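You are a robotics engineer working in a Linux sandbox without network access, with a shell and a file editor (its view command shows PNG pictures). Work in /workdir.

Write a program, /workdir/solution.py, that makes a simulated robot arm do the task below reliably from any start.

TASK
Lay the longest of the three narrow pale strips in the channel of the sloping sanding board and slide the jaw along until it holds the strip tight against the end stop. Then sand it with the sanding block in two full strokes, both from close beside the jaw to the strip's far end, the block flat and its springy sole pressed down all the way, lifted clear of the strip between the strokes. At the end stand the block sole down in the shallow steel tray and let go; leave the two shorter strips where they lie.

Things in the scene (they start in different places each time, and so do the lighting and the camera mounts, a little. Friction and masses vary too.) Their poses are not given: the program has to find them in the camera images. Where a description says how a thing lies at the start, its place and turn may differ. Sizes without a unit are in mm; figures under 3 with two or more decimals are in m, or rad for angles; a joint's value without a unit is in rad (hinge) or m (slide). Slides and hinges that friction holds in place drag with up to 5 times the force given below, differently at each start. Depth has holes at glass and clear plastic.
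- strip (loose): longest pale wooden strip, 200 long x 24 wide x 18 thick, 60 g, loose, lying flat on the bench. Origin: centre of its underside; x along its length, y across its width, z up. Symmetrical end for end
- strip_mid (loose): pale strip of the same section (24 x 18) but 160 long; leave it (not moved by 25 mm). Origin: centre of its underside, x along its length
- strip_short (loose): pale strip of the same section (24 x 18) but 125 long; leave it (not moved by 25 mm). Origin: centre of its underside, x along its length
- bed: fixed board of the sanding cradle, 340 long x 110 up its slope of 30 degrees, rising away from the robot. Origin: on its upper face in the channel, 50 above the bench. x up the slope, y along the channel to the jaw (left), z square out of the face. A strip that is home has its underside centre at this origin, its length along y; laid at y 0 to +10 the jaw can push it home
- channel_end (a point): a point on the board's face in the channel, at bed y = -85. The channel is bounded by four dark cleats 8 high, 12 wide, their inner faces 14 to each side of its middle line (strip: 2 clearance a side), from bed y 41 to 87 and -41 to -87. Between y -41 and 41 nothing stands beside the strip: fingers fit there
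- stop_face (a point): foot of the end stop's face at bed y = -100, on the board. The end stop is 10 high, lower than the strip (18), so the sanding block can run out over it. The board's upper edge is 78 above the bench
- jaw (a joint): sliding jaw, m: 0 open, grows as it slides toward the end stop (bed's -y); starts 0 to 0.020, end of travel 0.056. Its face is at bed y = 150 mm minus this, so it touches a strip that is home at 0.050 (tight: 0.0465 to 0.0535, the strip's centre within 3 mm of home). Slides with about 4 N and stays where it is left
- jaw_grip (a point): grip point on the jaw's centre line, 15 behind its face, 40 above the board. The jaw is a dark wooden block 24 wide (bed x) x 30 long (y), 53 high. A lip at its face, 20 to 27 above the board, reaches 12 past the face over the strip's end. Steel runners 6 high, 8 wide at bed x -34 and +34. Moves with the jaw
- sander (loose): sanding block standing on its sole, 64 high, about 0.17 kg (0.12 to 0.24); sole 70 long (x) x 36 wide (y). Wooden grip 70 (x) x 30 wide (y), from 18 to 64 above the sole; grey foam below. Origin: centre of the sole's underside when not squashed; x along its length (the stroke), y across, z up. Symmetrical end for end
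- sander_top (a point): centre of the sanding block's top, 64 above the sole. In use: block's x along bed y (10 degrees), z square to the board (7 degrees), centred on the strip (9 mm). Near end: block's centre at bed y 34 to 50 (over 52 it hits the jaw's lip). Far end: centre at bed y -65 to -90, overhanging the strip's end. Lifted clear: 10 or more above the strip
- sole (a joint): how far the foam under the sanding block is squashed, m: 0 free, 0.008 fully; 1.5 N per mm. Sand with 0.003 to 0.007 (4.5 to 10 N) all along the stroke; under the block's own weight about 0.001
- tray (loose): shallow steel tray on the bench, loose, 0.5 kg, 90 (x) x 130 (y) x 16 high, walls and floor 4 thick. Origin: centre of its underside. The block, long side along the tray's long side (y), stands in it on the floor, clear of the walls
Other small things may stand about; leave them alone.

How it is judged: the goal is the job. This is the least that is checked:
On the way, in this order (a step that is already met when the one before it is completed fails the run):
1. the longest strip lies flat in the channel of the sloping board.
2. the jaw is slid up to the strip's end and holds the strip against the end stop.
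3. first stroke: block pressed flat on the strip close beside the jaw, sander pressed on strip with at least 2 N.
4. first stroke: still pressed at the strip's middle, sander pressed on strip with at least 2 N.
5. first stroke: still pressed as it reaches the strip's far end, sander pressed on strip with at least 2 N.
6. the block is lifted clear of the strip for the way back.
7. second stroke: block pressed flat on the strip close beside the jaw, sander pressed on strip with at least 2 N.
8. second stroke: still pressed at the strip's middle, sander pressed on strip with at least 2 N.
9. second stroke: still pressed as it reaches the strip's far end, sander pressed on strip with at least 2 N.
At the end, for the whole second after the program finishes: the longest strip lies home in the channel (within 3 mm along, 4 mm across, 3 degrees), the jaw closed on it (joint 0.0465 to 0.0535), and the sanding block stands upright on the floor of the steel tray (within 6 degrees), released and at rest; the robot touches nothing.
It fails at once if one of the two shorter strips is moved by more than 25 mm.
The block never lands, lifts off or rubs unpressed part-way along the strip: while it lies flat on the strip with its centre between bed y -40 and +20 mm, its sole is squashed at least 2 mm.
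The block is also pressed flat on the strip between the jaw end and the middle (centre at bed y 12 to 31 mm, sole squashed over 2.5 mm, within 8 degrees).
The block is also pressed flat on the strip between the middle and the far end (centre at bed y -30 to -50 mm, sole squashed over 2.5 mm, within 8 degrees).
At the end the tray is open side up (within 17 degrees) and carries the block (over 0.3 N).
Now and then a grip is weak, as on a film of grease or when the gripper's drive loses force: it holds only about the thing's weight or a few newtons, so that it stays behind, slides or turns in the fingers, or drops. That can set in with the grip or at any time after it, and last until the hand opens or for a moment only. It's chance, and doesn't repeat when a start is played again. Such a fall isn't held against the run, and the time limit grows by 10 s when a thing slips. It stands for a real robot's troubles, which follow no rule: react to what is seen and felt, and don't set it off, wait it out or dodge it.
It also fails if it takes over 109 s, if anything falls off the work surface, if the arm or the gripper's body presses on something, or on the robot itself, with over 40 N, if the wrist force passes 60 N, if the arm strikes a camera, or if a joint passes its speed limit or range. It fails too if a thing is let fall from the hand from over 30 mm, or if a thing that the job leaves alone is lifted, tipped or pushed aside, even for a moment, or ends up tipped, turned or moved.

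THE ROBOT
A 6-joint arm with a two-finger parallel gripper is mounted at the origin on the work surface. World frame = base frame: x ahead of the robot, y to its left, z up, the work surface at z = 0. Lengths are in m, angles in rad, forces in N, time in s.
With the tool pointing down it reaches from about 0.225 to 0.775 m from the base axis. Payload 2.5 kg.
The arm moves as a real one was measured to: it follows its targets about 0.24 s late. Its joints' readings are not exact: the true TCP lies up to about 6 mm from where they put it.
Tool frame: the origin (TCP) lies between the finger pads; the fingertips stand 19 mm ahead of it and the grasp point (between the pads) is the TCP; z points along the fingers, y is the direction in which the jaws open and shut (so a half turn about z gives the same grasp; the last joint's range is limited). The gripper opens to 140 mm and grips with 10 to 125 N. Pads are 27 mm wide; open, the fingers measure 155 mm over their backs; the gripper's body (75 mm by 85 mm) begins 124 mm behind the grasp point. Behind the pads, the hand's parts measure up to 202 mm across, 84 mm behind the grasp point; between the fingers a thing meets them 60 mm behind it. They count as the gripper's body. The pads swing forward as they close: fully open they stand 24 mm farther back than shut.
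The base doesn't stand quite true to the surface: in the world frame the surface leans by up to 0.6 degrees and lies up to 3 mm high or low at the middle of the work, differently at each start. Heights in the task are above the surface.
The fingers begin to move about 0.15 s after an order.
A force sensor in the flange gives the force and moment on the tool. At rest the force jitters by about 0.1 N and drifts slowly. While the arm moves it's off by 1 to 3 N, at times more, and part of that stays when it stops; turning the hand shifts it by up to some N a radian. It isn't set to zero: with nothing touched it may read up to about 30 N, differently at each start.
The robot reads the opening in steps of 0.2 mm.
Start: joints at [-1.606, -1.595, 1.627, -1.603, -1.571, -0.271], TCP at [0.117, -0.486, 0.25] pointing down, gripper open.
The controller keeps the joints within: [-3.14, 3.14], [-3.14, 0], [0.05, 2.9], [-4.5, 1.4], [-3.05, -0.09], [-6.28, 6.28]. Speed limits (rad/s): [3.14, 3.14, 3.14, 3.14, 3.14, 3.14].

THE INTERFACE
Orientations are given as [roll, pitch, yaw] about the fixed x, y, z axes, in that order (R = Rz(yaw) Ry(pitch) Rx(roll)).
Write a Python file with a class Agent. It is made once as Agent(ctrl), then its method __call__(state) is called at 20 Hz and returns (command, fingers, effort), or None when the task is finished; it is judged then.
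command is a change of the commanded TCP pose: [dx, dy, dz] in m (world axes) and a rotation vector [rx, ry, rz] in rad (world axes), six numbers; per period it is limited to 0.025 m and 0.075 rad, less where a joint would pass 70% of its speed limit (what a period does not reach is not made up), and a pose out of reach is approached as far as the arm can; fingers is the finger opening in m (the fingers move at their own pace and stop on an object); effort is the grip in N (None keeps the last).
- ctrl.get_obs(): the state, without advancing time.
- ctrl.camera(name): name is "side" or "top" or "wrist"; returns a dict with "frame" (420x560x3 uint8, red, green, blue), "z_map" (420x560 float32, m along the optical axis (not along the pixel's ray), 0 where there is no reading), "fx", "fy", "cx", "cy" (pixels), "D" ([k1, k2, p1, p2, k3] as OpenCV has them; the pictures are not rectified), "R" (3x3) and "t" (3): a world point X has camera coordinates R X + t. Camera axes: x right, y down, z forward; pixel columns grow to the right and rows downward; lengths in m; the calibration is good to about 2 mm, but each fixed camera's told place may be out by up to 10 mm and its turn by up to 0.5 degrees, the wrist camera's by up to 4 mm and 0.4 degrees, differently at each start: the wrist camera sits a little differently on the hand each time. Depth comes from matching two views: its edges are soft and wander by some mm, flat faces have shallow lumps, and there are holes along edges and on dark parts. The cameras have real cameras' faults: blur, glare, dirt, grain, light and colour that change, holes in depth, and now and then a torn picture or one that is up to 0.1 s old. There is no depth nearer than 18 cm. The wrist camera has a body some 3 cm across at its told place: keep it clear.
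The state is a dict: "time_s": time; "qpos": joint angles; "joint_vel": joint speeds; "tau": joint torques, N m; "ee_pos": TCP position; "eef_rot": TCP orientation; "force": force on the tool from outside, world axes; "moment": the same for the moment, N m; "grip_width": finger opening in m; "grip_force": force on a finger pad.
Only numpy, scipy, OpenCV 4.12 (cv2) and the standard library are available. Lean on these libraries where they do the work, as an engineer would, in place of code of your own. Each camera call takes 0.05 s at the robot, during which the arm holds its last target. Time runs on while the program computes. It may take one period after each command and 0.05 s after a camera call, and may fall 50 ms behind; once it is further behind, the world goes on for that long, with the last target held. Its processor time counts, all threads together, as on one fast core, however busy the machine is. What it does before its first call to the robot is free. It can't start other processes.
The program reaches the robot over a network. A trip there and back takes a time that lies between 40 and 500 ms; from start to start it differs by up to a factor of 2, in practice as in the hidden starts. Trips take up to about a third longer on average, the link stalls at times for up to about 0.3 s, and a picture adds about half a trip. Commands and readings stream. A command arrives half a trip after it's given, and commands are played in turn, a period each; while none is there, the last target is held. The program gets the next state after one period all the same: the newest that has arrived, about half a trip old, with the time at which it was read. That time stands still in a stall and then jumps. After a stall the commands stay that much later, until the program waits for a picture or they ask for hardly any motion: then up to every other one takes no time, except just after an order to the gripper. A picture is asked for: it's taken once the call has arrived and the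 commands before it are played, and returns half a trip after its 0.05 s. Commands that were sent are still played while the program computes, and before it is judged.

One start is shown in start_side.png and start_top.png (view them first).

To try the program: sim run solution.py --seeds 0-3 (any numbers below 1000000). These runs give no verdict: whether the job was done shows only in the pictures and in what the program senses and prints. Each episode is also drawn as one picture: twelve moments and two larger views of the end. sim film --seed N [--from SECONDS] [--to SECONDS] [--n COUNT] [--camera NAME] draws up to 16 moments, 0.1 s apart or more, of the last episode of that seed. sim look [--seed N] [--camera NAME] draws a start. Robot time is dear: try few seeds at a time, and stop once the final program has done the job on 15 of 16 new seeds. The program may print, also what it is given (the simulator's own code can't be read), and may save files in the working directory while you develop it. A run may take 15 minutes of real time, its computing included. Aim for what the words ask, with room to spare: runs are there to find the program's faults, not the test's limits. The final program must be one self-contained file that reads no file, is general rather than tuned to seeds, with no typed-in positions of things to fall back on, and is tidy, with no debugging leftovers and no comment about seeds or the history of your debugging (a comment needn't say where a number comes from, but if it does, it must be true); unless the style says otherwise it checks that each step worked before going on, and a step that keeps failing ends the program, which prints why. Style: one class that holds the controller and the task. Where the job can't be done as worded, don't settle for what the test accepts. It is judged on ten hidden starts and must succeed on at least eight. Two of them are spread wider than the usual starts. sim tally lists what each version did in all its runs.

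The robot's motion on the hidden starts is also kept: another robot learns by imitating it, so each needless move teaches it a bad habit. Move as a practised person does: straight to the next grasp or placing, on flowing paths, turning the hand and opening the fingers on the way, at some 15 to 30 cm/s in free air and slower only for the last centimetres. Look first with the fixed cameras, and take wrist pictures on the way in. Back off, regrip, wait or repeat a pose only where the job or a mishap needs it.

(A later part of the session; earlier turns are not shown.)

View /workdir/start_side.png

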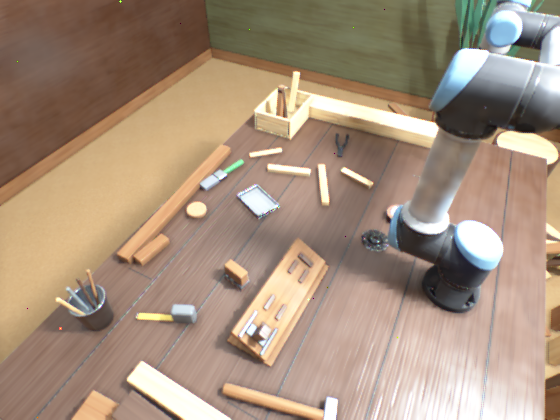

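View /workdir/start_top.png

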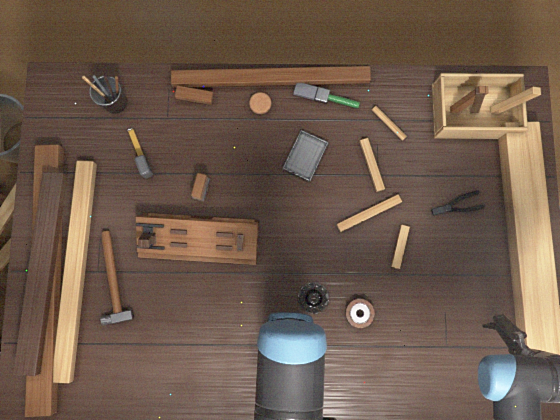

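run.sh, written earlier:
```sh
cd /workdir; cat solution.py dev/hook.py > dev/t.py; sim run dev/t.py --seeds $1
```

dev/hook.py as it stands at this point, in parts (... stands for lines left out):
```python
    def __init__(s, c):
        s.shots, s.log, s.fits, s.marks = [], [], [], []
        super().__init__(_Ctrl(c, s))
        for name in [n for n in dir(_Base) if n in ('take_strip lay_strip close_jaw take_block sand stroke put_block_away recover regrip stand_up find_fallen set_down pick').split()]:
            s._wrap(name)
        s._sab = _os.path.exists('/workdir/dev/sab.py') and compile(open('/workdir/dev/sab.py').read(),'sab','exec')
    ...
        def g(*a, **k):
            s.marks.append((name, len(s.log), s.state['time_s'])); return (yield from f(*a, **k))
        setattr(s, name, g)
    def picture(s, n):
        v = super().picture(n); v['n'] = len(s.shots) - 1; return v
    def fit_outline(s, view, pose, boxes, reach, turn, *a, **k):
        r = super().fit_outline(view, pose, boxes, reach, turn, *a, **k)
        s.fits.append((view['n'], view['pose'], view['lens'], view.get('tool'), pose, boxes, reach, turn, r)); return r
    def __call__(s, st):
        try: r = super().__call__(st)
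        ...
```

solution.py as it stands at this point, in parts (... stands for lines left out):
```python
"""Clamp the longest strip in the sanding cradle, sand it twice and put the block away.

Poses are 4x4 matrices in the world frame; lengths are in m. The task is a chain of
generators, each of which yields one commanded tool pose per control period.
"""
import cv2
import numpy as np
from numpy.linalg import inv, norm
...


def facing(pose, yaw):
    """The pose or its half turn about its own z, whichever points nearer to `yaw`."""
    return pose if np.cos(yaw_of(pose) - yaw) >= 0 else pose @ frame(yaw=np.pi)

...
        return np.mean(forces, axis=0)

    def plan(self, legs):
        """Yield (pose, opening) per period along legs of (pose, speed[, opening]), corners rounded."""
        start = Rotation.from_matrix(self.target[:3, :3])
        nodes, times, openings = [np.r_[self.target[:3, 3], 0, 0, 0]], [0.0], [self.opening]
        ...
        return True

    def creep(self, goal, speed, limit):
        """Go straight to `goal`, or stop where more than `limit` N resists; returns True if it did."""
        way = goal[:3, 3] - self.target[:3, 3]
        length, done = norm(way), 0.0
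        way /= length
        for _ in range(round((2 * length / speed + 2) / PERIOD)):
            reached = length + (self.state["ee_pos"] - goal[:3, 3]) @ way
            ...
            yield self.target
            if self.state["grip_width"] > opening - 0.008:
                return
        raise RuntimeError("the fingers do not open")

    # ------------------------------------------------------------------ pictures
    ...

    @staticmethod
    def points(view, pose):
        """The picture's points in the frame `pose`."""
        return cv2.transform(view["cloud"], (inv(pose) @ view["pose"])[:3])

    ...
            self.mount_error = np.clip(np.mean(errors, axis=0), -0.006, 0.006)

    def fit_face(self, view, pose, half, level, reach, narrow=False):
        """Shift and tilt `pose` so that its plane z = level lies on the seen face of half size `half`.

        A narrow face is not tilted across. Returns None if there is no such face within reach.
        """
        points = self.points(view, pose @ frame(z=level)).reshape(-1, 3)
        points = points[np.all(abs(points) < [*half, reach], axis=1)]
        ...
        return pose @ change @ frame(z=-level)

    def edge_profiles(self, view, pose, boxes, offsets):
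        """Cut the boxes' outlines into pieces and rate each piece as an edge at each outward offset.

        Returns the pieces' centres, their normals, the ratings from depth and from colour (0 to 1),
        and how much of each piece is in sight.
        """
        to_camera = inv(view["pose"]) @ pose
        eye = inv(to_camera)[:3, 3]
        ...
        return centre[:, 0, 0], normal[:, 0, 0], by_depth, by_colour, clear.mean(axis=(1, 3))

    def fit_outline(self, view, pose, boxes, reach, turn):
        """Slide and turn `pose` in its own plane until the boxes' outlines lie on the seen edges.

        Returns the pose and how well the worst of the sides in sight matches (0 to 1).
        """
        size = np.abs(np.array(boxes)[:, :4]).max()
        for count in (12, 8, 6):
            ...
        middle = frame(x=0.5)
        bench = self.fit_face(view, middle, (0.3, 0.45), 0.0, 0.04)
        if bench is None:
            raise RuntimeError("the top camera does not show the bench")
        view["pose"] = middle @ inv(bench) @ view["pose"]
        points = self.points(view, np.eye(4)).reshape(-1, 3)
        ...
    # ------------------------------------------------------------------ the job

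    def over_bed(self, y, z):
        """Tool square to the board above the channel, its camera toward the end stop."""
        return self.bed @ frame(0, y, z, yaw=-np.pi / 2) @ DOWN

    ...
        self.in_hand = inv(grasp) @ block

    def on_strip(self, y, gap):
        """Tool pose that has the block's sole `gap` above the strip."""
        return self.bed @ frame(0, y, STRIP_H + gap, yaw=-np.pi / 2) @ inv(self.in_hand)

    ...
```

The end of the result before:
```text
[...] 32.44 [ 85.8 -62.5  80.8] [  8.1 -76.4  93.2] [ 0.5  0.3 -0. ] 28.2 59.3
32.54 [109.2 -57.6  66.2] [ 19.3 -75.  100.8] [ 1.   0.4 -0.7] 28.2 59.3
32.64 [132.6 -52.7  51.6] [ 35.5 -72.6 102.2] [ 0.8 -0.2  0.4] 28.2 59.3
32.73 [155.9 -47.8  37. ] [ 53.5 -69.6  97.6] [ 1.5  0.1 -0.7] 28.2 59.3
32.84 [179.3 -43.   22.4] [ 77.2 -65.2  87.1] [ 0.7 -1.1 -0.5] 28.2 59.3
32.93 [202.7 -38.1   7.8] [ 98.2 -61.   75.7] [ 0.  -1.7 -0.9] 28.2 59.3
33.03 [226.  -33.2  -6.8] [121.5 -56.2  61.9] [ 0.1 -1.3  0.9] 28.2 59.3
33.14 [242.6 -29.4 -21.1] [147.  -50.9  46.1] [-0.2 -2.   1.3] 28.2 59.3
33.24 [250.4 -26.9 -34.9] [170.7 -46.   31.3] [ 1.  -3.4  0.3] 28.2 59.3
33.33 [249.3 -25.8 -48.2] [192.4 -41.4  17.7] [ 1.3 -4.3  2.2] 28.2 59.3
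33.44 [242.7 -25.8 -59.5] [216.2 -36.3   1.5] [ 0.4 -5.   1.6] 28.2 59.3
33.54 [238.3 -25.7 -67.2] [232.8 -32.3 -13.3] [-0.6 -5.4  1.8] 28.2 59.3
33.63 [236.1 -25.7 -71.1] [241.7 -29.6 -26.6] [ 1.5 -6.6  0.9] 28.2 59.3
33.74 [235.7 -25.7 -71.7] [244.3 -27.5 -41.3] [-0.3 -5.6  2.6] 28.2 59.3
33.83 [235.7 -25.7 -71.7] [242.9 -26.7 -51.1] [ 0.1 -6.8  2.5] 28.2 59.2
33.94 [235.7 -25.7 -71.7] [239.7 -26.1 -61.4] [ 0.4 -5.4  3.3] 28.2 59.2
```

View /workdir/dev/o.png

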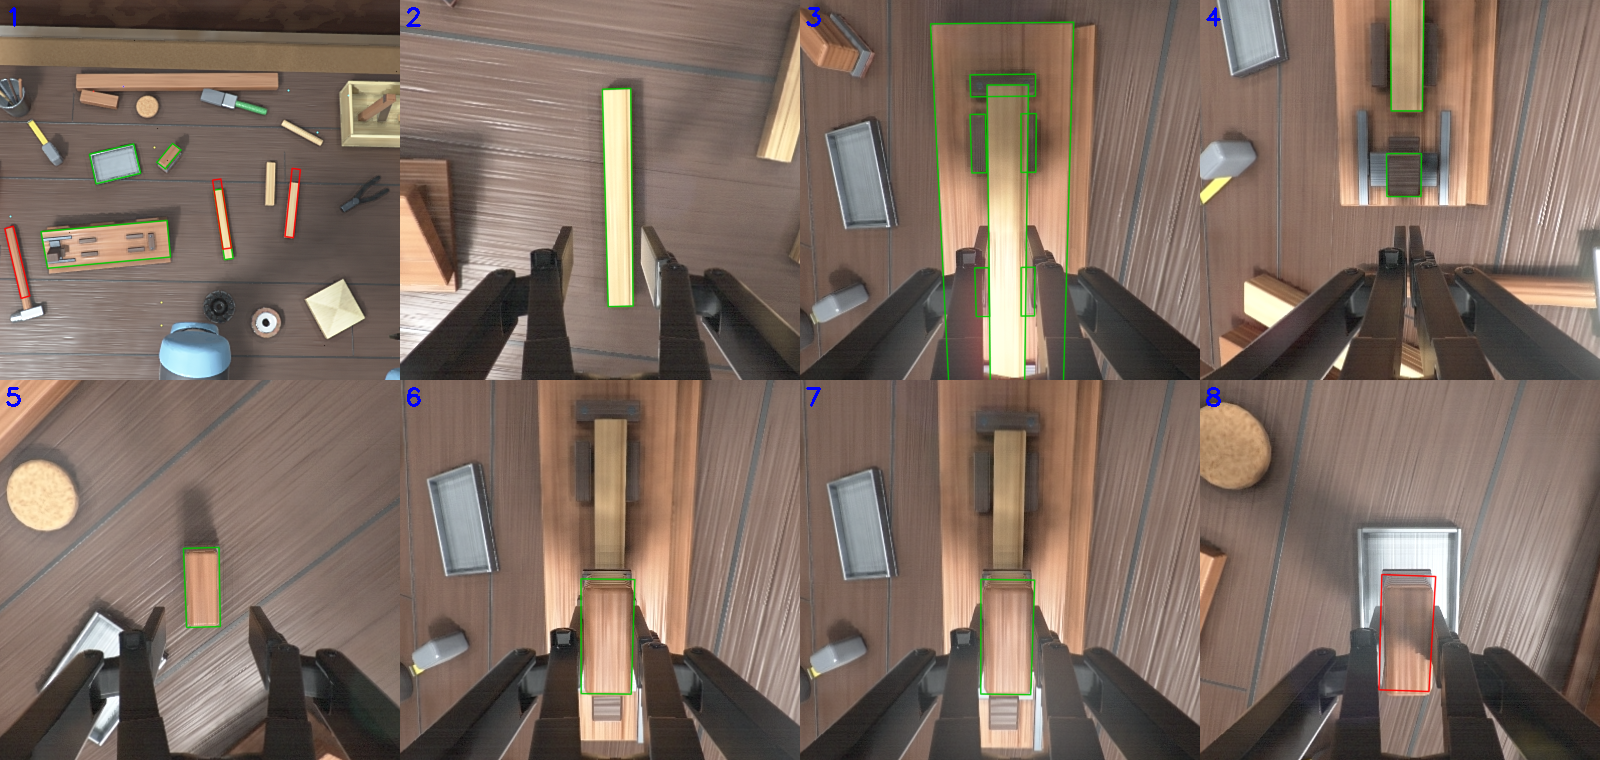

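```bash
cd /workdir; cat > solution.py <<'E'
"""Clamp the longest strip in the sanding cradle, sand it twice and put the block away.

Poses are 4x4 matrices in the world frame; lengths are in m. The job is a chain of generators
that yield one commanded tool pose per control period. A step that finds something wrong raises
RuntimeError and is started again from wherever things are then.
"""
from collections import deque
from types import SimpleNamespace

import cv2
import numpy as np
from numpy.linalg import inv, norm
from scipy import fft, ndimage
from scipy.spatial.transform import Rotation

PERIOD = 0.05
FAST, NEAR, SLOW, STROKE = 0.28, 0.16, 0.05, 0.07  # m/s
TURN_RATE, JOINT_RATE = 1.3, 1.7  # rad/s
WRIST_BACK, WRIST_ASIDE = 0.324, 0.1333  # wrist centre: behind the TCP, beside the base axis
TIP, PAD_HALF, WIDE_OPEN = 0.019, 0.0135, 0.140
HEADROOM = 0.125  # a height that clears everything in the working area
DOWN = np.diag([1.0, -1.0, -1.0, 1.0])  # turns a frame with z up into a tool frame
TRIES = 5

SLOPE = np.radians(30)
STRIP_L, STRIP_W, STRIP_H = 0.200, 0.024, 0.018
BLOCK_L, BLOCK_W, BLOCK_H = 0.070, 0.030, 0.064
TRAY_FLOOR = 0.004
LAY_Y, NEAR_END, FAR_END = 0.006, 0.042, -0.078  # along the channel
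JAW_BACK, JAW_TIGHT = 0.180, 0.050
SOLE_RATE, SQUASH, LEAST_SQUASH = 1500.0, 0.005, 0.0026  # N/m, m, m

# Outlines are lists of boxes: x from, x to, y from, y to, top, height of the step round it.
STRIP = [(-STRIP_L / 2, STRIP_L / 2, -STRIP_W / 2, STRIP_W / 2, STRIP_H, STRIP_H)]
BLOCK = [(-BLOCK_L / 2, BLOCK_L / 2, -BLOCK_W / 2, BLOCK_W / 2, BLOCK_H, 0.040)]
TRAY = [(-0.045, 0.045, -0.065, 0.065, 0.016, 0.012)]
BOARD = [(-0.0545, 0.0545, -0.154, 0.186, 0.0, 0.012)]
CLEATS = [(x, x + 0.012, y, y + 0.046, 0.008, 0.008) for x in (-0.026, 0.014) for y in (-0.087, 0.041)]
BED = BOARD + CLEATS + [(-0.025, 0.025, -0.116, -0.100, 0.010, 0.010)]
JAW = [(-0.012, 0.012, 0.150, JAW_BACK, 0.053, 0.026)]
GOOD_MATCH = 0.3

# The faces a fallen thing may show: length, width and the thing's thickness under the face.
STRIP_FACES = {"top": (STRIP_L, STRIP_W, STRIP_H), "edge": (STRIP_L, STRIP_H, STRIP_W)}
BLOCK_FACES = {"top": (BLOCK_L, BLOCK_W, BLOCK_H), "side": (BLOCK_L, BLOCK_H, 0.032),
               "end": (BLOCK_H, BLOCK_W, BLOCK_L), "sole": (BLOCK_L, 0.036, BLOCK_H)}

CELL, MAP_CORNER, MAP_SHAPE = 0.004, np.array([0.12, -0.64]), (192, 320)
PLACES = np.moveaxis(np.indices(MAP_SHAPE), 0, -1) * CELL + MAP_CORNER


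def frame(x=0.0, y=0.0, z=0.0, roll=0.0, pitch=0.0, yaw=0.0):
    pose = np.eye(4)
    pose[:3, :3] = Rotation.from_euler("xyz", [roll, pitch, yaw]).as_matrix()
    pose[:3, 3] = x, y, z
    return pose


def apply(pose, points):
    return points @ pose[:3, :3].T + pose[:3, 3]


def yaw_of(pose):
    return np.arctan2(pose[1, 0], pose[0, 0])


def facing(pose, yaw):
    """The pose or its half turn about its own z, whichever points nearer to `yaw`."""
    return pose if np.cos(yaw_of(pose) - yaw) >= 0 else pose @ frame(yaw=np.pi)


class Agent:
    def __init__(self, ctrl):
        cv2.setNumThreads(1)
        self.ctrl = ctrl
        self.state = self.target = None
        self.opening, self.effort = WIDE_OPEN, 20.0
        self.readings = deque(maxlen=4)  # TCP position and force in tool axes
        self.force_zero = np.zeros(3)
        self.mount = None  # told pose of the wrist camera in the tool frame
        self.mount_error = np.zeros(3)
        self.top_error = np.eye(4)  # takes poses seen from the top to where the wrist camera sees them
        self.scene = self.bed = self.tray = self.jaw_travel = None
        # start: where the top camera saw it. lost: where it left the hand. grip: TCP above its underside.
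        self.strip = SimpleNamespace(name="strip", boxes=STRIP, faces=STRIP_FACES, width=STRIP_W,
                                     grip=TIP + 0.004, effort=15.0, start=None, lost=None)
        self.block = SimpleNamespace(name="block", boxes=BLOCK, faces=BLOCK_FACES, width=BLOCK_W,
                                     grip=0.048, effort=60.0, start=None, lost=None)
        self.held = self.held_width = self.in_hand = None
        self.strokes = 0
        self.steps = self.run()

    def __call__(self, state):
        self.sense(state)
        if self.target is None:
            self.target = self.tool()
        try:
            if self.held and state["grip_width"] < self.held_width - 0.006:
                thing = self.forget_held()
                pose = self.steps.throw(RuntimeError(f"the {thing.name} slipped out of the fingers"))
            else:
                pose = next(self.steps)
        except StopIteration:
            return None
        turn = Rotation.from_matrix(pose[:3, :3] @ self.target[:3, :3].T).as_rotvec()
        command = np.r_[pose[:3, 3] - self.target[:3, 3], turn]
        self.target = pose
        return command, self.opening, self.effort

    # ---------------------------------------------------------------- the job

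    def run(self):
        for step in (self.survey, self.lay_strip, self.close_jaw, self.sand, self.put_block_away):
            for _ in range(TRIES):
                try:
                    yield from step()
                    break
                except RuntimeError as trouble:
                    print(f"{self.state['time_s']:.1f} s, {step.__name__}: {trouble}")
            else:
                print(f"Giving up: {step.__name__} failed {TRIES} times.")
                return
        print("Done: the strip is clamped and sanded, and the block stands in the tray.")

    def lay_strip(self):
        if not self.held:
            yield from self.fetch(self.strip, np.radians(-60))
        yield from self.travel(self.over_bed(LAY_Y, 0.088))
        self.in_hand, self.bed = yield from self.see(
            "the strip over the channel", lambda view: self.locate_held(view), self.locate_bed, settle=0.4)
        # A strip that has turned between the pads is turned back by the board.
        pitch = np.arcsin((DOWN @ self.in_hand)[2, 0])
        level = frame(pitch=np.clip(pitch, -0.05, 0.05) - pitch) @ self.in_hand
        laid = self.bed @ frame(y=LAY_Y, z=0.0006, yaw=-np.pi / 2) @ inv(level)
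        yield from self.move((laid @ frame(z=-0.025), NEAR), (laid @ frame(z=-0.009), SLOW), contact=laid)
        yield from self.creep(laid, 0.012, 6.0)
        if (inv(laid) @ self.tool())[2, 3] < -0.004:
            raise RuntimeError("the strip catches on the cleats")
        yield from self.release(STRIP_W + 0.018)
        yield from self.move((self.over_bed(LAY_Y, 0.07), NEAR), (self.over_bed(0.10, 0.09), FAST, 0.002),
                             (self.behind_jaw(-0.01, 0.088), FAST))
        _, self.jaw_travel = yield from self.see("the strip lying in the channel", self.locate_laid, self.measure_jaw)

    def close_jaw(self):
        """Push the jaw from behind with the shut fingers until the force rises above its drag."""
        if self.jaw_travel is None:
            yield from self.move((self.behind_jaw(-0.01, 0.088), NEAR))
            self.jaw_travel, = yield from self.see("the jaw", self.measure_jaw)
            if abs(self.jaw_travel - JAW_TIGHT) < 0.002:
                return
        travel, self.jaw_travel = self.jaw_travel, None
        yield from self.move((self.behind_jaw(travel - 0.012), NEAR), (self.behind_jaw(JAW_TIGHT - 0.006), SLOW),
                             (self.behind_jaw(JAW_TIGHT + 0.005), 0.025), contact=self.behind_jaw(JAW_TIGHT))
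        yield from self.hold(0.4)
        stopped = yield from self.creep(self.behind_jaw(JAW_TIGHT + 0.011), 0.005, 5.0, lead=0.007)
        beyond = (inv(self.behind_jaw(JAW_TIGHT)) @ self.tool())[0, 3]
        yield from self.move((self.behind_jaw(JAW_TIGHT - 0.005), SLOW))
        if not stopped or not -0.002 < beyond < 0.005:
            raise RuntimeError("the jaw was not felt to close on the strip")

    def sand(self):
        if not self.held:
            yield from self.fetch(self.block, yaw_of(self.over_bed(0, 0)))
            yield from self.travel(self.on_strip(NEAR_END, 0.035))
        while self.strokes < 2:
            self.in_hand, = yield from self.see("the block in the hand", self.locate_held)
            pressed = yield from self.stroke()
            self.strokes += pressed
            if not pressed:
                yield from self.regrip_on_strip()
            if self.strokes < 2:
                yield from self.move((self.target @ frame(z=-0.032), NEAR), (self.on_strip(NEAR_END, 0.025), FAST))
            if not pressed:
                raise RuntimeError("the block gave way in the fingers")

    def stroke(self):
        """Press the block on beside the jaw and run it to the far end; returns whether it stayed pressed."""
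        touch = self.on_strip(NEAR_END, 0.0)
        normal = self.bed[:3, 2]

        def feel():
            """How far the hand is below first touch, and the squash that the force shows."""
            position, force = self.felt()
            return (touch[:3, 3] - position) @ normal, force @ (normal @ touch[:3, :3]) / SOLE_RATE

        yield from self.move((self.on_strip(NEAR_END, 0.003), 0.1), (self.on_strip(NEAR_END, -SQUASH), 0.025),
                             contact=touch)
        yield from self.wait_for(lambda: feel()[0] > SQUASH - 0.0012)
        depth, squash = feel()
        if depth - squash > SQUASH - LEAST_SQUASH:
            return False
        deeper, pressed = 0.0, True
        for pose, _ in self.plan([(self.on_strip(FAR_END, -SQUASH), STROKE)]):
            depth, squash = feel()
            pressed &= depth - squash - deeper < SQUASH - LEAST_SQUASH
            # The force is too unsteady in motion to correct small errors.
            error = depth - squash - np.clip(depth - squash, -0.001, 0.001)
            deeper += np.clip(np.clip(error, -0.003, 0.006) - deeper, -0.0005, 0.0005)
            yield frame(*-normal * deeper) @ pose
        return bool(pressed)

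    def regrip_on_strip(self):
        """Grip the block afresh, with the fingers opened too little to let it topple."""
        y = (inv(self.bed) @ self.target @ self.in_hand)[1, 3]
        yield from self.hold(0.2)
        yield from self.release(BLOCK_W + 0.008)
        block = self.bed @ frame(y=y, z=STRIP_H, yaw=-np.pi / 2)
        yield from self.move((block @ frame(z=self.block.grip) @ DOWN, SLOW))
        yield from self.grip(self.block, block, BLOCK_W)

    def put_block_away(self):
        if not self.held:
            yield from self.fetch(self.block, yaw_of(self.target))
        across = frame(yaw=np.pi / 2)
        rough = facing(self.top_error @ self.tray @ across, yaw_of(self.target)) @ inv(across)
        yield from self.travel(rough @ across @ frame(z=0.06) @ inv(self.in_hand))
        self.in_hand, tray = yield from self.see(
            "the block over the tray", self.locate_held, lambda view: self.locate(view, rough, TRAY))
        spot = tray @ across @ frame(z=TRAY_FLOOR)
        stood = spot @ frame(z=-0.0012) @ inv(self.in_hand)
        yield from self.move((frame(z=0.012) @ stood, NEAR), (stood, 0.03))
        yield from self.hold(0.15)
        yield from self.release(BLOCK_W + 0.024)
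        yield from self.move((stood @ frame(z=-0.08), NEAR))
        yield from self.see("the block standing in the tray", lambda view: self.locate_at(view, spot, BLOCK, 0.018))

    def over_bed(self, y, z):
        """Tool square to the board above the channel, its camera toward the end stop."""
        return self.bed @ frame(0, y, z, yaw=-np.pi / 2) @ DOWN

    def behind_jaw(self, travel, z=0.05):
        """Tool pose that has the fingers' side at the back of the jaw when it has slid this far."""
        return self.over_bed(JAW_BACK + PAD_HALF - travel, z)

    def on_strip(self, y, gap):
        """Tool pose that has the block's sole `gap` above the strip."""
        return self.bed @ frame(0, y, STRIP_H + gap, yaw=-np.pi / 2) @ inv(self.in_hand)

    # ---------------------------------------------------------------- picking up

    def fetch(self, thing, yaw):
        """Pick the thing up by its long sides, with the tool's x as near to `yaw` as may be."""
        if thing.lost is None:
            rough = facing(self.top_error @ thing.start, yaw)
            yield from self.travel(rough @ frame(z=HEADROOM + TIP) @ DOWN, thing.width + 0.024)
            thing.lost = rough[:2, 3]
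            pose, view = yield from self.see(
                f"the {thing.name}", lambda view: self.locate(view, rough, thing.boxes), lambda view: view)
            self.top_error = frame(*(pose - thing.start)[:3, 3])
            if thing is self.strip:
                self.bed = self.top_error @ self.bed
        else:
            pose, view = yield from self.recover(thing)
            pose = facing(pose, yaw)
        grasps = [pose @ frame(x, 0, thing.grip + up) @ DOWN for up in (0, 0.006) for x in (0, 0.014, -0.014)]
        yield from self.pick(thing, pose, thing.width, grasps, view)

    def pick(self, thing, pose, width, grasps, view):
        """Take the thing at `pose` by the first of the grasps that has room in the picture."""
        points = self.points(view, np.eye(4))[::2, ::2].reshape(-1, 3)
        points = points[norm(points - view.tool[:3, 3], axis=1) > 0.11 * (view.tool[2, 3] > 0.18)]
        options = [(grasp, width + slack) for grasp in grasps for slack in (0.024, 0.012)]
        grasp, opening = min(options, key=lambda option: self.crowding(points, *option) // 15)
        if self.crowding(points, grasp, opening) > 100:
            raise RuntimeError(f"there is no room to grip the {thing.name}")
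        back = min(0.07, norm((self.target - grasp)[:3, 3]))
        yield from self.move((grasp @ frame(z=-back), NEAR, opening), (grasp @ frame(z=-0.01), NEAR), (grasp, SLOW))
        yield from self.grip(thing, pose, width)

    @staticmethod
    def crowding(points, tool, opening):
        """How many of the points the hand would touch at this pose."""
        x, y, z = apply(inv(tool), points).T
        inside = (abs(x) < np.interp(z, [-0.17, -0.12, -0.04], [0.09, 0.045, 0.016])) & (z < TIP + 0.001)
        inside &= abs(y) < opening / 2 + np.interp(z, [-0.084, -0.04, -0.03], [0.055, 0.02, 0.009])
        return np.count_nonzero(inside & ((abs(y) > opening / 2 - 0.002) | (z < -0.055)))

    def grip(self, thing, pose, width):
        yield from self.hold(0.1)
        self.opening, self.effort = 0.0, thing.effort
        firm = yield from self.wait_for(
            lambda: self.state["grip_force"] > 0.7 * thing.effort and self.state["grip_width"] < width + 0.002)
        self.held, self.held_width, self.in_hand = thing, width, inv(self.target) @ pose
        if self.state["grip_width"] < width - 0.006 or not firm:
            yield from self.release(width + 0.012)
            raise RuntimeError(f"no firm grip on the {thing.name}")

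    def release(self, opening):
        width = self.state["grip_width"]
        self.forget_held()
        self.opening = opening
        if not (yield from self.wait_for(lambda: self.state["grip_width"] > width + 0.003)):
            raise RuntimeError("the fingers do not open")

    def forget_held(self):
        thing, self.held = self.held, None
        thing.lost = self.state["ee_pos"][:2]
        return thing

    # ---------------------------------------------------------------- after a fall

    def recover(self, thing):
        """Find a lost thing and turn it the right way up; returns its pose and the picture that shows it."""
        for _ in range(3):
            kind, face, view = yield from self.find_fallen(thing)
            if kind == "top":
                return face @ frame(z=-thing.faces[kind][2]), view
            if thing is self.strip:
                yield from self.roll_strip(face, view)
            else:
                yield from self.turn_block(kind, face, view)
        raise RuntimeError(f"the {thing.name} will not lie the right way up")

    def find_fallen(self, thing):
        """Look down from high up until the thing's upper face is in full view; returns its kind and pose."""
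        spots = [thing.lost, (self.bed @ frame(x=-0.1))[:2, 3], thing.start[:2, 3]]
        for _ in range(4):
            x, y = spots.pop(0)
            reach = np.clip(np.hypot(x, y), 0.3, 0.74) / np.hypot(x, y)
            yield from self.travel(frame(x * reach, y * reach, 0.21, yaw=yaw_of(self.target)) @ DOWN, WIDE_OPEN)
            view = yield from self.look(0.4)
            face = self.new_face(view, thing)
            if face is not None:
                thing.lost = face[:2, 3]
                fits = [(kind, *self.fit_outline(view, face, [(-a / 2, a / 2, -b / 2, b / 2, 0, 0.012)], 0.015, 0.1))
                        for kind, (a, b, _) in thing.faces.items()]
                kind, face, match = max(fits, key=lambda fit: fit[2])
                if match > GOOD_MATCH and norm(thing.lost - view.tool[:2, 3]) < 0.12:
                    return kind, face, view
                spots.insert(0, thing.lost - 0.04 * view.tool[:2, 0])
            elif not spots:
                break
        raise RuntimeError(f"the {thing.name} is nowhere to be seen")

    def new_face(self, view, thing):
        """The upper face of the largest object that was not there at the start, x along its length."""
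        bench = self.fit_face(view, frame(*view.tool[:2, 3]), (0.2, 0.2), 0.0, 0.02)
        if bench is None:
            return None
        height = self.points(view, bench)[..., 2]
        cells = np.float32((self.points(view, self.top_error)[..., :2] - MAP_CORNER) / CELL)
        before = cv2.remap(self.scene, cells[..., 1], cells[..., 0], cv2.INTER_NEAREST, borderValue=1.0)
        bed = self.locate_bed(view)
        x, y, z = np.moveaxis(self.points(view, self.bed if bed is None else bed), -1, 0)
        clamped = thing is self.block
        cradle = np.select([abs(x) > 0.017, y > (0.083 if clamped else 0.113)], [0.012, 0.058], 0.012 + 0.01 * clamped)
        on_board = (abs(x) < 0.06) & (abs(y - 0.016) < 0.175) & (z > -0.005)
        new = np.where(on_board, z > cradle, height > before + 0.010) & (height < 0.15)
        blobs, count = ndimage.label(ndimage.binary_opening(ndimage.binary_closing(new), iterations=2))
        sizes = np.bincount(blobs.ravel(), minlength=2)[1:]
        if sizes.max() < 300:
            return None
        points = self.points(view, np.eye(4))[(blobs == sizes.argmax() + 1) & new].astype(float)
        centre = frame(*points.mean(axis=0))
        tilts = np.radians(np.arange(-44, 45, 2))
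        face = centre @ self.fullest_plane(apply(inv(centre), points), tilts, tilts)
        points = apply(inv(face), points)
        (x, y), (a, b), angle = cv2.minAreaRect(np.float32(points[abs(points[:, 2]) < 0.004, :2]))
        face = face @ frame(x, y, yaw=np.radians(angle + 90 * (b > a)))
        return self.fit_face(view, face, (0.4 * max(a, b), 0.4 * min(a, b)), 0.0, 0.005)

    def roll_strip(self, face, view):
        """Pick up a strip that stands on its edge and tip it over where it lay at the start."""
        centre = facing(face, yaw_of(self.target)) @ frame(z=-STRIP_W / 2)
        yield from self.pick(self.strip, centre, STRIP_H, [centre @ frame(z=TIP + 0.002) @ DOWN], view)
        start = facing(self.top_error @ self.strip.start, yaw_of(self.target))
        yield from self.set_down([start @ frame(z=0.017, roll=roll) for roll in (-0.8, 0.8)], 0.006)

    def turn_block(self, kind, face, view):
        """Turn a fallen block a quarter turn toward upright: grip it leaning one way, set it down leaning the other."""
        length, width, thickness = BLOCK_FACES[kind]
        if kind != "end":
            face, length, width = face @ frame(yaw=np.pi / 2), width, length
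        x, y, z = np.moveaxis(self.points(view, face), -1, 0)
        on_face = (abs(y) < 0.4 * width) & (abs(z) < 0.006)
        red, _, blue = np.moveaxis(view.colour, -1, 0)
        wood = [np.mean((2 * red - blue)[on_face & (abs(side * x - 0.36 * length) < 0.1 * length)]) for side in (1, -1)]
        if wood[0] < wood[1]:
            face = face @ frame(yaw=np.pi)
        # The face's x now points to the block's top, which is to come up.
        turned = face @ frame(-length / 2, 0, -thickness / 2, pitch=np.pi / 2)
        spot = face @ frame(0.12 * length, 0, max(0.027 - thickness, -0.02))
        grasps = [spot @ frame(pitch=lean) @ facing(DOWN, yaw_of(self.target) - yaw_of(face)) for lean in (0.8, 0.6)]
        yield from self.pick(self.block, turned, width, [g for g in grasps if self.in_reach(g)] or grasps[1:], view)
        start = self.top_error @ self.block.start
        yield from self.set_down([start @ frame(yaw=yaw) for yaw in np.radians(np.arange(0, 360, 30))], 0.016)

    def set_down(self, poses, slack):
        """Put the held thing at whichever of the poses has room for the hand and needs the least turning."""
        scene = apply(self.top_error, np.dstack([PLACES, self.scene])[self.scene > 0])
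        opening = self.held_width + slack

        def cost(tool):
            turn = Rotation.from_matrix((inv(self.target) @ tool)[:3, :3]).magnitude()
            return turn + 0.2 * self.crowding(scene, tool, opening + 0.01) + 100 * (not self.in_reach(tool))

        tool = min((pose @ inv(self.in_hand) for pose in poses), key=cost)
        yield from self.travel(frame(z=0.015) @ tool, straight_down=True)
        yield from self.move((frame(z=0.006) @ tool, SLOW), contact=tool)
        yield from self.creep(tool, 0.012, 4.0)
        yield from self.release(opening)
        yield from self.move((self.target @ frame(z=-0.05), 0.08))

    @staticmethod
    def in_reach(tool):
        return 0.2 < norm((tool @ frame(z=-WRIST_BACK))[:2, 3]) < 0.74

    # ---------------------------------------------------------------- motion and touch

    def sense(self, state):
        self.state = state
        self.readings.append([state["ee_pos"], state["force"] @ self.tool()[:3, :3]])

    def tool(self):
        return frame(*self.state["ee_pos"], *self.state["eef_rot"])

    def felt(self):
        """Smoothed TCP position, and force in tool axes counted from the last approach."""
        position, force = np.mean(self.readings, axis=0)
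        return position, force - self.force_zero

    def hold(self, seconds):
        for _ in range(round(seconds / PERIOD)):
            yield self.target

    def wait_for(self, condition, seconds=2.0):
        for _ in range(round(seconds / PERIOD)):
            if condition():
                return True
            yield self.target
        return False

    def plan(self, legs):
        """Yield (pose, opening) per period along legs of (pose, speed[, opening]), corners rounded."""
        start = Rotation.from_matrix(self.target[:3, :3])
        nodes, times, openings = [np.r_[self.target[:3, 3], 0, 0, 0]], [0.0], [self.opening]
        for pose, speed, *opening in legs:
            turn = Rotation.from_matrix(pose[:3, :3]) * start.inv()
            part = np.linspace(nodes[-1], np.r_[pose[:3, 3], turn.as_rotvec()], 13)
            # The first and last joints are the ones that come near their speed limits.
            x, y, _ = (part[:, :3] - (Rotation.from_rotvec(part[:, 3:]) * start).apply([0, 0, WRIST_BACK])).T
            base = np.arctan2(y, x) - np.arcsin(np.minimum(WRIST_ASIDE / np.hypot(x, y), 1))
            step, swing = np.diff(part, axis=0), np.diff(np.unwrap(base))
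            needs = [norm(step[:, :3], axis=1) / speed, norm(step[:, 3:], axis=1) / TURN_RATE,
                     abs(swing) / JOINT_RATE, abs(swing - step[:, 5]) / JOINT_RATE]
            times += list(times[-1] + np.cumsum(np.max(needs, axis=0) + 1e-6))
            nodes += list(part[1:])
            openings += (opening or openings[-1:]) * len(step)
        clock = np.arange(-2 * PERIOD, times[-1] + 4 * PERIOD, PERIOD)
        path = np.stack([np.interp(clock, times, axis) for axis in np.transpose(nodes)], axis=1)
        for time, node in zip(clock, ndimage.uniform_filter1d(path, 7, axis=0, mode="nearest")):
            pose = frame(*node[:3])
            pose[:3, :3] = (Rotation.from_rotvec(node[3:]) * start).as_matrix()
            yield pose, openings[min(np.searchsorted(times, time), len(times) - 1)]

    def move(self, *legs, contact=None):
        """Follow the legs, zeroing the force until the hand is about to reach the pose `contact`."""
        for pose, self.opening in self.plan(legs):
            if contact is not None and norm(self.state["ee_pos"] - contact[:3, 3]) > 0.004:
                self.force_zero = self.force_zero + self.felt()[1]
            else:
                contact = None
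            yield pose

    def travel(self, goal, opening=None, straight_down=False):
        """Back out along the tool's axis, cross at a safe height and come in to `goal`."""
        height = HEADROOM + (self.held.grip if self.held else TIP)
        legs = []
        if self.target[2, 3] < height - 0.01:
            out = self.target @ frame(z=-0.03)
            legs = [(out, NEAR), (frame(z=max(height - out[2, 3], 0)) @ out, FAST)]
        rise = max(height - goal[2, 3], 0)
        above = frame(z=rise) @ goal if straight_down else goal @ frame(z=rise / goal[2, 2])
        yield from self.move(*legs, (above, FAST, opening or self.opening), (goal, NEAR if rise < 0.04 else 0.22))

    def creep(self, goal, speed, limit, lead=0.005):
        """Go straight to `goal`, or stop where more than `limit` N resists; returns True if it did.

        The target leads the arm by `lead` at most, which bounds the force in spite of the delay.
        """
        way = (goal - self.target)[:3, 3]
        left = norm(way)
        way /= left
        for _ in range(round((left / speed + 1.5) / PERIOD)):
            behind = (goal[:3, 3] - self.state["ee_pos"]) @ way
            if -self.felt()[1] @ (way @ goal[:3, :3]) > limit:
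                yield frame(*-way * max(left, behind)) @ goal
                return True
            if behind < 0.001:
                break
            left = min(left, max(left - speed * PERIOD, behind - lead, 0))
            yield frame(*-way * left) @ goal
        return False

    # ---------------------------------------------------------------- pictures

    def picture(self, name):
        """A rectified picture, with its depth as points (nan where there is none)."""
        shot = self.ctrl.camera(name)
        lens = np.array([[shot["fx"], 0, shot["cx"]], [0, shot["fy"], shot["cy"]], [0, 0, 1]])
        size = shot["z_map"].shape
        maps = cv2.initUndistortRectifyMap(lens, np.asarray(shot["D"]), None, lens, size[::-1], cv2.CV_32FC1)
        depth = cv2.remap(shot["z_map"], *maps, cv2.INTER_NEAREST)
        depth[depth <= 0] = np.nan
        row, col = np.indices(size)
        rays = np.dstack([(col - shot["cx"]) / shot["fx"], (row - shot["cy"]) / shot["fy"], np.ones(size)])
        pose = np.eye(4)
        pose[:3] = np.c_[shot["R"], shot["t"]]
        return SimpleNamespace(lens=lens, pose=inv(pose), cloud=np.float32(rays * depth[..., None]),
                               colour=np.float32(cv2.remap(shot["frame"], *maps, cv2.INTER_LINEAR)))

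    @staticmethod
    def points(view, pose):
        """The picture's points in the frame `pose`."""
        return cv2.transform(view.cloud, (inv(pose) @ view.pose)[:3])

    def look(self, settle):
        """A wrist picture once the arm has all but stopped, with the tool pose it was taken at."""
        yield from self.hold(settle)
        view = self.picture("wrist")
        view.tool = view.pose @ inv(self.mount)
        view.pose = view.tool @ frame(*-self.mount_error) @ self.mount
        if norm((view.tool - self.target)[:3, 3]) > 0.012:  # the arm could not follow all the way
            yield from self.hold(0.5)
            self.target = self.tool()
        return view

    def see(self, what, *finders, settle=0.25):
        """What each of the finders makes of a wrist picture; a bad picture is taken again."""
        for _ in range(3):
            view = yield from self.look(settle)
            found = [finder(view) for finder in finders]
            if all(item is not None for item in found):
                return found
            settle = PERIOD
        raise RuntimeError(f"cannot see {what}")

    def calibrate_wrist_camera(self):
        """Find how far the camera's told place is out, from the inner faces of the wide open pads."""
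        view = self.picture("wrist")
        self.mount = inv(self.tool()) @ view.pose
        points = self.points(view, self.tool()).reshape(-1, 3)
        errors = []
        for side in (-0.5, 0.5):
            pad = points - [0, side * self.state["grip_width"], TIP - 0.024]
            pad = pad[np.all(abs(pad) < [0.022, 0.010, 0.030], axis=1)]
            if len(pad) > 300:
                y = np.median(pad[:, 1])
                x, _, z = pad[abs(pad[:, 1] - y) < 0.0008].T
                errors.append([np.percentile(x, [2, 98]).mean(), y, np.percentile(z, 98) + 0.002])
        if not errors:
            raise RuntimeError("cannot see the finger pads")
        self.mount_error = np.clip(np.mean(errors, axis=0), -0.006, 0.006)

    # ---------------------------------------------------------------- the view from the top

    def survey(self):
        """Rough poses of everything, before the arm moves."""
        yield self.target
        self.calibrate_wrist_camera()
        view, middle = self.picture("top"), frame(x=0.5)
        bench = self.fit_face(view, middle, (0.3, 0.45), 0.0, 0.04)
        if bench is None:
            raise RuntimeError("the top camera does not show the bench")
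        view.pose = middle @ inv(bench) @ view.pose
        height, spectra = self.top_maps(view)

        def best(name, boxes, guesses, least):
            pose, match = max((self.fit_outline(view, guess, boxes, 0.012, 0.12) for guess in guesses),
                              key=lambda fit: fit[1])
            if match < least:
                raise RuntimeError(f"the top camera does not show the {name}")
            return pose

        yaws = np.arange(0, 180, 6)
        strips = self.search(spectra, STRIP[0], lambda x, y: STRIP_H, 1, yaws, count=4)
        blocks = self.search(spectra, BLOCK[0], lambda x, y: BLOCK_H, 2, yaws[::2])
        trays = self.search(spectra, TRAY[0], lambda x, y: 0.005 + 0.004 * ((abs(x) > 0.035) | (abs(y) > 0.055)),
                            -4, yaws[::2])
        beds = self.search(spectra, (-0.048, 0.048, *BOARD[0][2:4]), lambda x, y: 0.05 + x * np.tan(SLOPE),
                           0, np.arange(-48, 49, 6))
        self.strip.start = best("longest strip", STRIP, strips, 0.28)
        self.block.start = best("block", BLOCK, blocks, 0.1)
        self.tray = best("tray", TRAY, trays, 0.0)
        self.bed = best("cradle", BOARD, [bed @ frame(z=0.05, pitch=-SLOPE) for bed in beds], 0.1)

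        def covered(pose, box, margin):
            local = apply(inv(pose), np.dstack([PLACES, np.zeros(MAP_SHAPE)]))
            return (abs(local[..., 0]) < box[1] + margin) & (abs(local[..., 1]) < box[3] + margin)

        # The heights of all that stays where it is.
        height[(height < 0.008) | covered(self.strip.start, STRIP[0], 0.01) | covered(self.block.start, BLOCK[0], 0.02)] = 0
        height[covered(self.tray, TRAY[0], 0.002)] = TRAY[0][4]
        self.scene = np.float32(ndimage.maximum_filter(height, 3))

    def top_maps(self, view):
        """A height map of the bench, and the spectra that `search` correlates with."""
        points = self.points(view, np.eye(4)).reshape(-1, 3)
        red, _, blue = (cv2.GaussianBlur(view.colour, (0, 0), 1) + 8).reshape(-1, 3).T
        cells = (points[:, :2] - MAP_CORNER) / CELL + 0.5
        inside = np.all((cells > 0) & (cells < MAP_SHAPE), axis=1) & (abs(points[:, 2] - 0.06) < 0.08)
        cells = np.ravel_multi_index(cells[inside].astype(int).T, MAP_SHAPE)
        count, height, warmth = (
            cv2.GaussianBlur(np.bincount(cells, values[inside], np.prod(MAP_SHAPE)).reshape(MAP_SHAPE), (0, 0), 0.6)
            for values in (np.ones(len(points)), points[:, 2], (red - blue) / (red + blue)))
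        seen = count > 0.2
        height, warmth = height / (count + 1e-6), warmth / (count + 1e-6)
        warmth = np.clip(warmth - np.median(warmth[seen]), -0.15, 0.05)
        return height, fft.rfft2(np.float32([height ** 2, height, np.ones(MAP_SHAPE), warmth] * seen))

    @staticmethod
    def search(spectra, box, relief, wooden, yaws, count=1):
        """The places where the height map is most like the footprint `box` raised to relief(x, y).

        `wooden` weighs a colour warmer (positive) or greyer (negative) than the surroundings.
        """
        x0, x1, y0, y1 = box[:4]
        radius = int(np.hypot(max(-x0, x1), max(-y0, y1)) / CELL) + 8
        u, v = np.mgrid[-radius:radius + 1, -radius:radius + 1] * CELL
        costs = []
        for yaw in np.radians(yaws):
            x, y = u * np.cos(yaw) + v * np.sin(yaw), v * np.cos(yaw) - u * np.sin(yaw)
            inside = np.minimum.reduce([x - x0, x1 - x, y - y0, y1 - y])
            body, window = np.clip(inside / 0.01 + 0.5, 0, 1), inside > -0.02
            shape, ring = body * relief(x, y), window & (body == 0)
            # Squared difference over the window; a cell without depth counts as half a miss.
            kernels = np.array([window, -2 * shape, 0.5 * shape ** 2]) / np.sum(shape ** 2)
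            tint = wooden * (ring / ring.sum() - body / body.sum())
            kernels = fft.rfft2(np.float32([*kernels, tint]), s=MAP_SHAPE)
            costs.append(fft.irfft2(np.sum(spectra * kernels.conj(), axis=0), s=MAP_SHAPE))
        costs = np.roll(costs, (radius, radius), axis=(1, 2))
        distance = norm(PLACES, axis=-1)
        best = np.where((distance > 0.24) & (distance < 0.82), costs.min(axis=0), np.inf)
        poses = []
        for _ in range(count):
            i, j = np.unravel_index(best.argmin(), MAP_SHAPE)
            poses.append(frame(*PLACES[i, j], yaw=np.radians(yaws[costs[:, i, j].argmin()])))
            best[norm(PLACES - PLACES[i, j], axis=-1) < 0.04] = np.inf
        return poses

    # ---------------------------------------------------------------- exact poses (None if not seen)

    def locate(self, view, rough, boxes):
        """A thing that stands on the bench near `rough`."""
        bench = self.fit_face(view, rough, (0.14, 0.14), 0.0, 0.02)
        if bench is None:
            return None
        pose, match = self.fit_outline(view, bench, boxes, 0.03, 0.2)
        return frame(*pose[:3, 3], yaw=yaw_of(pose)) if match > GOOD_MATCH else None

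    def locate_at(self, view, place, boxes, reach):
        """A thing that lies flat on the plane of `place`, within `reach` of it."""
        pose, match = self.fit_outline(view, place, boxes, reach, 0.1)
        _, half_x, _, half_y, top, _ = boxes[0]
        pose = self.fit_face(view, pose, (half_x - 0.004, half_y - 0.004), top, 0.01, narrow=True)
        if pose is None or match < GOOD_MATCH:
            return None
        error = inv(place) @ pose
        return pose if abs(error[2, 3]) + half_x * abs(error[2, 0]) < 0.005 else None

    def locate_laid(self, view):
        strip = self.locate_at(view, self.bed @ frame(y=LAY_Y, yaw=-np.pi / 2), STRIP, 0.012)
        return strip if strip is not None and abs((inv(self.bed) @ strip)[0, 3]) < 0.006 else None

    def locate_bed(self, view):
        board = self.fit_face(view, self.bed, (0.04, 0.14), 0.0, 0.02)
        if board is None:
            return None
        pose, match = self.fit_outline(view, board, BED, 0.02, 0.06)
        return pose if match > GOOD_MATCH else None

    def measure_jaw(self, view):
        jaw, match = self.fit_outline(view, self.bed @ frame(y=-JAW_TIGHT / 2), JAW, 0.03, 0.0)
        return -(inv(self.bed) @ jaw)[1, 3] if match > GOOD_MATCH else None

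    def locate_held(self, view):
        """The held thing's pose in the tool frame, wherever it has slid or turned between the pads."""
        _, half_x, _, half_y, top, _ = self.held.boxes[0]
        hand = view.tool @ DOWN
        points = self.points(view, hand).reshape(-1, 3)
        points = points[(abs(points[:, 1]) < half_y - 0.004) & (norm(points, axis=1) < half_x + 0.03)]
        if len(points) < 300:
            return None
        face = self.fullest_plane(points, [0.0], np.radians(np.arange(-40, 41)), reach=0.03)
        x, _, z = apply(inv(face), points).T
        if np.count_nonzero(abs(z) < 0.002) < 300:
            return None
        pose = hand @ face @ frame(np.percentile(x[abs(z) < 0.002], 99.5) - half_x, 0, -top)
        pose = self.fit_face(view, pose, (half_x - 0.003, half_y - 0.004), top, 0.005, narrow=True)
        if pose is not None and self.held is self.strip:
            pose, match = self.fit_outline(view, pose, STRIP, 0.006, 0.02)
            pose = pose if match > GOOD_MATCH else None
        return None if pose is None else inv(view.tool) @ pose

    @staticmethod
    def fullest_plane(points, rolls, pitches, reach=0.06):
        """Among planes with these tilts, within `reach` of the origin, the one that holds most points."""
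        tilts = np.stack(np.meshgrid(rolls, pitches), axis=-1).reshape(-1, 2)
        heights = Rotation.from_euler("xy", tilts).apply([0, 0, 1]) @ points[::1 + len(points) // 600].T
        bins = np.arange(-reach, reach, 0.001)
        counts = ndimage.gaussian_filter1d([np.histogram(row, bins)[0] * 1.0 for row in heights], 1)
        tilt, level = np.unravel_index(counts.argmax(), counts.shape)
        return frame(0, 0, 0, *tilts[tilt]) @ frame(z=bins[level] + 0.0005)

    def fit_face(self, view, pose, half, level, reach, narrow=False):
        """Shift and tilt `pose` so that its plane z = level lies on the seen face of half size `half`.

        A narrow face is not tilted across.
        """
        points = self.points(view, pose @ frame(z=level)).reshape(-1, 3)
        points = points[np.all(abs(points) < [*half, reach], axis=1)]
        if len(points) < 150:
            return None
        points = points[::1 + len(points) // 6000].astype(float)
        terms = np.c_[points[:, 0], points[:, 1] * (not narrow), np.ones(len(points))]
        plane = self.fullest_plane(points, [0.0], [0.0], reach)[:3, 3]
        for band in (0.006, 0.004, 0.004, 0.003, 0.002):
            near = abs(points[:, 2] - terms @ plane) < band
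            plane = np.linalg.lstsq(terms[near], points[near, 2], rcond=None)[0]
        return pose @ frame(z=level + plane[2], roll=np.arctan(plane[1]), pitch=-np.arctan(plane[0])) @ frame(z=-level)

    def fit_outline(self, view, pose, boxes, reach, turn):
        """Slide and turn `pose` in its own plane until the boxes' outlines lie on the seen edges.

        Returns the pose and how well the worst of the sides in sight matches (0 to 1).
        """
        size = np.abs(np.array(boxes)[:, :4]).max()
        for count in (12, 8, 6):
            shifts, turns = np.linspace(-reach, reach, 2 * count + 1), np.linspace(-turn, turn, 13)
            limit = reach + turn * size + 0.01 * norm((view.pose - pose)[:3, 3])
            offsets = np.linspace(-limit, limit, 101)
            centre, normal, by_depth, by_colour, sight = self.edge_profiles(view, pose, boxes, offsets)
            moves = np.stack(np.meshgrid(shifts, shifts, turns), axis=-1).reshape(-1, 3)
            levers = np.c_[normal[:, :2], np.cross(centre, normal)[:, 2]]
            score = sum(np.interp(moves @ lever, offsets, rating)
                        for lever, rating in zip(levers, by_depth + 0.7 * by_colour))
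            best = moves[score.argmax()]
            pose = pose @ frame(*best[:2], yaw=best[2])
            reach, turn = reach / 4, turn / 3
        found, sight = (np.array([np.interp(best @ lever, offsets, row) for lever, row in zip(levers, rows)])
                        for rows in (by_depth, sight))
        sides = [normal[:, :2] @ way > 0.5 for way in ([1, 0], [-1, 0], [0, 1], [0, -1])]
        matches = [found[side].sum() / sight[side].sum() for side in sides if sight[side].sum() > 0.3]
        return pose, min(matches) if len(matches) >= 3 else 0.0

    def edge_profiles(self, view, pose, boxes, offsets):
        """Cut the boxes' outlines into pieces and rate each piece as an edge at each outward offset.

        Returns the pieces' centres, their normals, the ratings from depth and from colour (up to 1),
        and how much of each piece is in sight.
        """
        to_camera = inv(view.pose) @ pose
        eye = inv(to_camera)[:3, 3]
        pieces = []
        for x0, x1, y0, y1, top, drop in boxes:
            corners = np.array([[x0, y0], [x1, y0], [x1, y1], [x0, y1], [x0, y0]])
            for a, b in zip(corners, corners[1:]):
                count = int(norm(b - a) / 0.025) + 1
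                span, normal = (b - a) / count, np.array([b[1] - a[1], a[0] - b[0]]) / norm(b - a)
                # A wall that faces the camera shows its step half way down.
                z = top - drop / 2 * (normal @ (eye[:2] - a) > 0)
                pieces += [np.r_[a + span * (k + 0.5), z, span, 0, normal, 0, top, drop] for k in range(count)]
        centre, span, normal, top, drop = np.split(np.array(pieces)[:, None, None], [3, 6, 9, 10], axis=-1)
        grid = centre + span * np.linspace(-0.4, 0.4, 14)[:, None, None] + normal * offsets[:, None]
        pixels = apply(to_camera, grid) @ view.lens.T
        pixels = np.float32(pixels[..., :2] / pixels[..., 2:]).reshape(-1, len(offsets), 2)

        def sample(image):
            return cv2.remap(image, pixels, None, cv2.INTER_LINEAR).reshape(*grid.shape[:3], -1)

        height = self.points(view, pose)[..., 2]
        hole = np.isnan(height)
        height = sample(np.where(hole, cv2.medianBlur(np.nan_to_num(height, nan=-1.0), 5), height))
        pixel = norm(eye) / view.lens[0, 0]
        sigma = max(1.3 * pixel / (offsets[1] - offsets[0]), 1.0)
        clear = (sample(cv2.medianBlur(np.float32(~hole), 5)) > 0.99) & (height < top + 0.006 + 2 * pixel)
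        clear = ndimage.minimum_filter1d(clear, 2 * round(2 * sigma) + 1, axis=2, mode="nearest")

        def slope(values):
            steps = ndimage.gaussian_filter1d(values, sigma, axis=2, order=1, mode="nearest")
            return (steps * clear).mean(axis=1) * sigma * np.sqrt(2 * np.pi)

        by_depth = -slope(np.maximum(height, top - 0.15))[..., 0]
        by_depth /= np.maximum(ndimage.maximum_filter1d(abs(by_depth), 2 * round(4 * sigma) + 1), drop[:, 0, 0])
        by_colour = norm(slope(sample(view.colour)), axis=-1)
        by_colour /= by_colour.max(axis=1, keepdims=True) + 10
        return centre[:, 0, 0], normal[:, 0, 0], by_depth, by_colour, clear.mean(axis=(1, 3))
E
python3 - <<'E'
s=open('solution.py').read()
s=s.replace('''        points = self.points(view, np.eye(4))[::2, ::2].reshape(-1, 3)
        points = points[norm(points - view.tool[:3, 3], axis=1) > 0.11 * (view.tool[2, 3] > 0.18)]
''','''        beyond_fingers = self.points(view, view.tool)[::2, ::2, 2] > TIP + 0.015
        points = self.points(view, np.eye(4))[::2, ::2][beyond_fingers]
''')
s=s.replace('"the strip over the channel", lambda view: self.locate_held(view),','"the strip over the channel", self.locate_held,')
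open('solution.py','w').write(s)
h=open('dev/hook.py').read()
h=h.replace("v['n'] =","v.n =").replace("view['n'], view['pose'], view['lens'], view.get('tool')","view.n, view.pose, view.lens, getattr(view,'tool',None)")
h=h.replace("'take_strip lay_strip close_jaw take_block sand stroke put_block_away recover regrip stand_up find_fallen set_down pick'","'lay_strip close_jaw sand stroke put_block_away regrip_on_strip find_fallen set_down pick roll_strip turn_block'")
h=h.replace("    def picture(s, n):","""    def locate_held(s, v):
        r = super().locate_held(v)
        if r is not None:
            s.fits.append((v.n, v.pose, v.lens, v.tool, v.tool @ s.in_hand, s.held.boxes, 0, 0, (v.tool @ r, 9)))
        return r
    def picture(s, n):""")
open('dev/hook.py','w').write(h)
E
cd dev; sed -i "s/v\['pose'\]/v.pose/; s/v\['colour'\]/v.colour/; s/draw(im,v,/draw(im,vars(v),/" pr.py; bash run.sh 2-4
```

```text
seed 2: ran (37.58 s, 0.33 s of it while the program computed)
  peaks (forces smoothed over 0.04 s; joint_speed as a share of its limit): {'wrist_N': 28.89, 'joint_speed': 0.49}
  printed:
    Done: the strip is clamped and sanded, and the block stands in the tray.
    r979 mount [-1.9 -0.4 -2.8] lay_strip@0.0 pick@3.2 close_jaw@12.9 sand@16.0 pick@17.8 stroke@22.1 stroke@27.1 put_block_away@30.6
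seed 3: ran (39.63 s, 0.33 s of it while the program computed)
  peaks (forces smoothed over 0.04 s; joint_speed as a share of its limit): {'wrist_N': 25.38, 'joint_speed': 0.39}
  printed:
    Done: the strip is clamped and sanded, and the block stands in the tray.
    r97937 mount [ 0.8 -0.9 -4.3] lay_strip@0.0 pick@3.0 close_jaw@13.1 sand@16.4 pick@18.6 stroke@23.2 stroke@28.3 put_block_away@32.1
seed 4: ran (37.39 s, 0.33 s of it while the program computed)
  peaks (forces smoothed over 0.04 s; joint_speed as a share of its limit): {'wrist_N': 37.77, 'joint_speed': 0.42}
  printed:
    Done: the strip is clamped and sanded, and the block stands in the tray.
    r18019 mount [ 1.4 -0.9  1.1] lay_strip@0.0 pick@3.1 close_jaw@12.5 sand@15.8 pick@17.7 stroke@21.8 stroke@26.7 put_block_away@30.4
seed 2 drawn, picture: /workdir/pics/film_22_2.png
seed 3 drawn, picture: /workdir/pics/film_22_3.png
seed 4 drawn, picture: /workdir/pics/film_22_4.png
3 run
```

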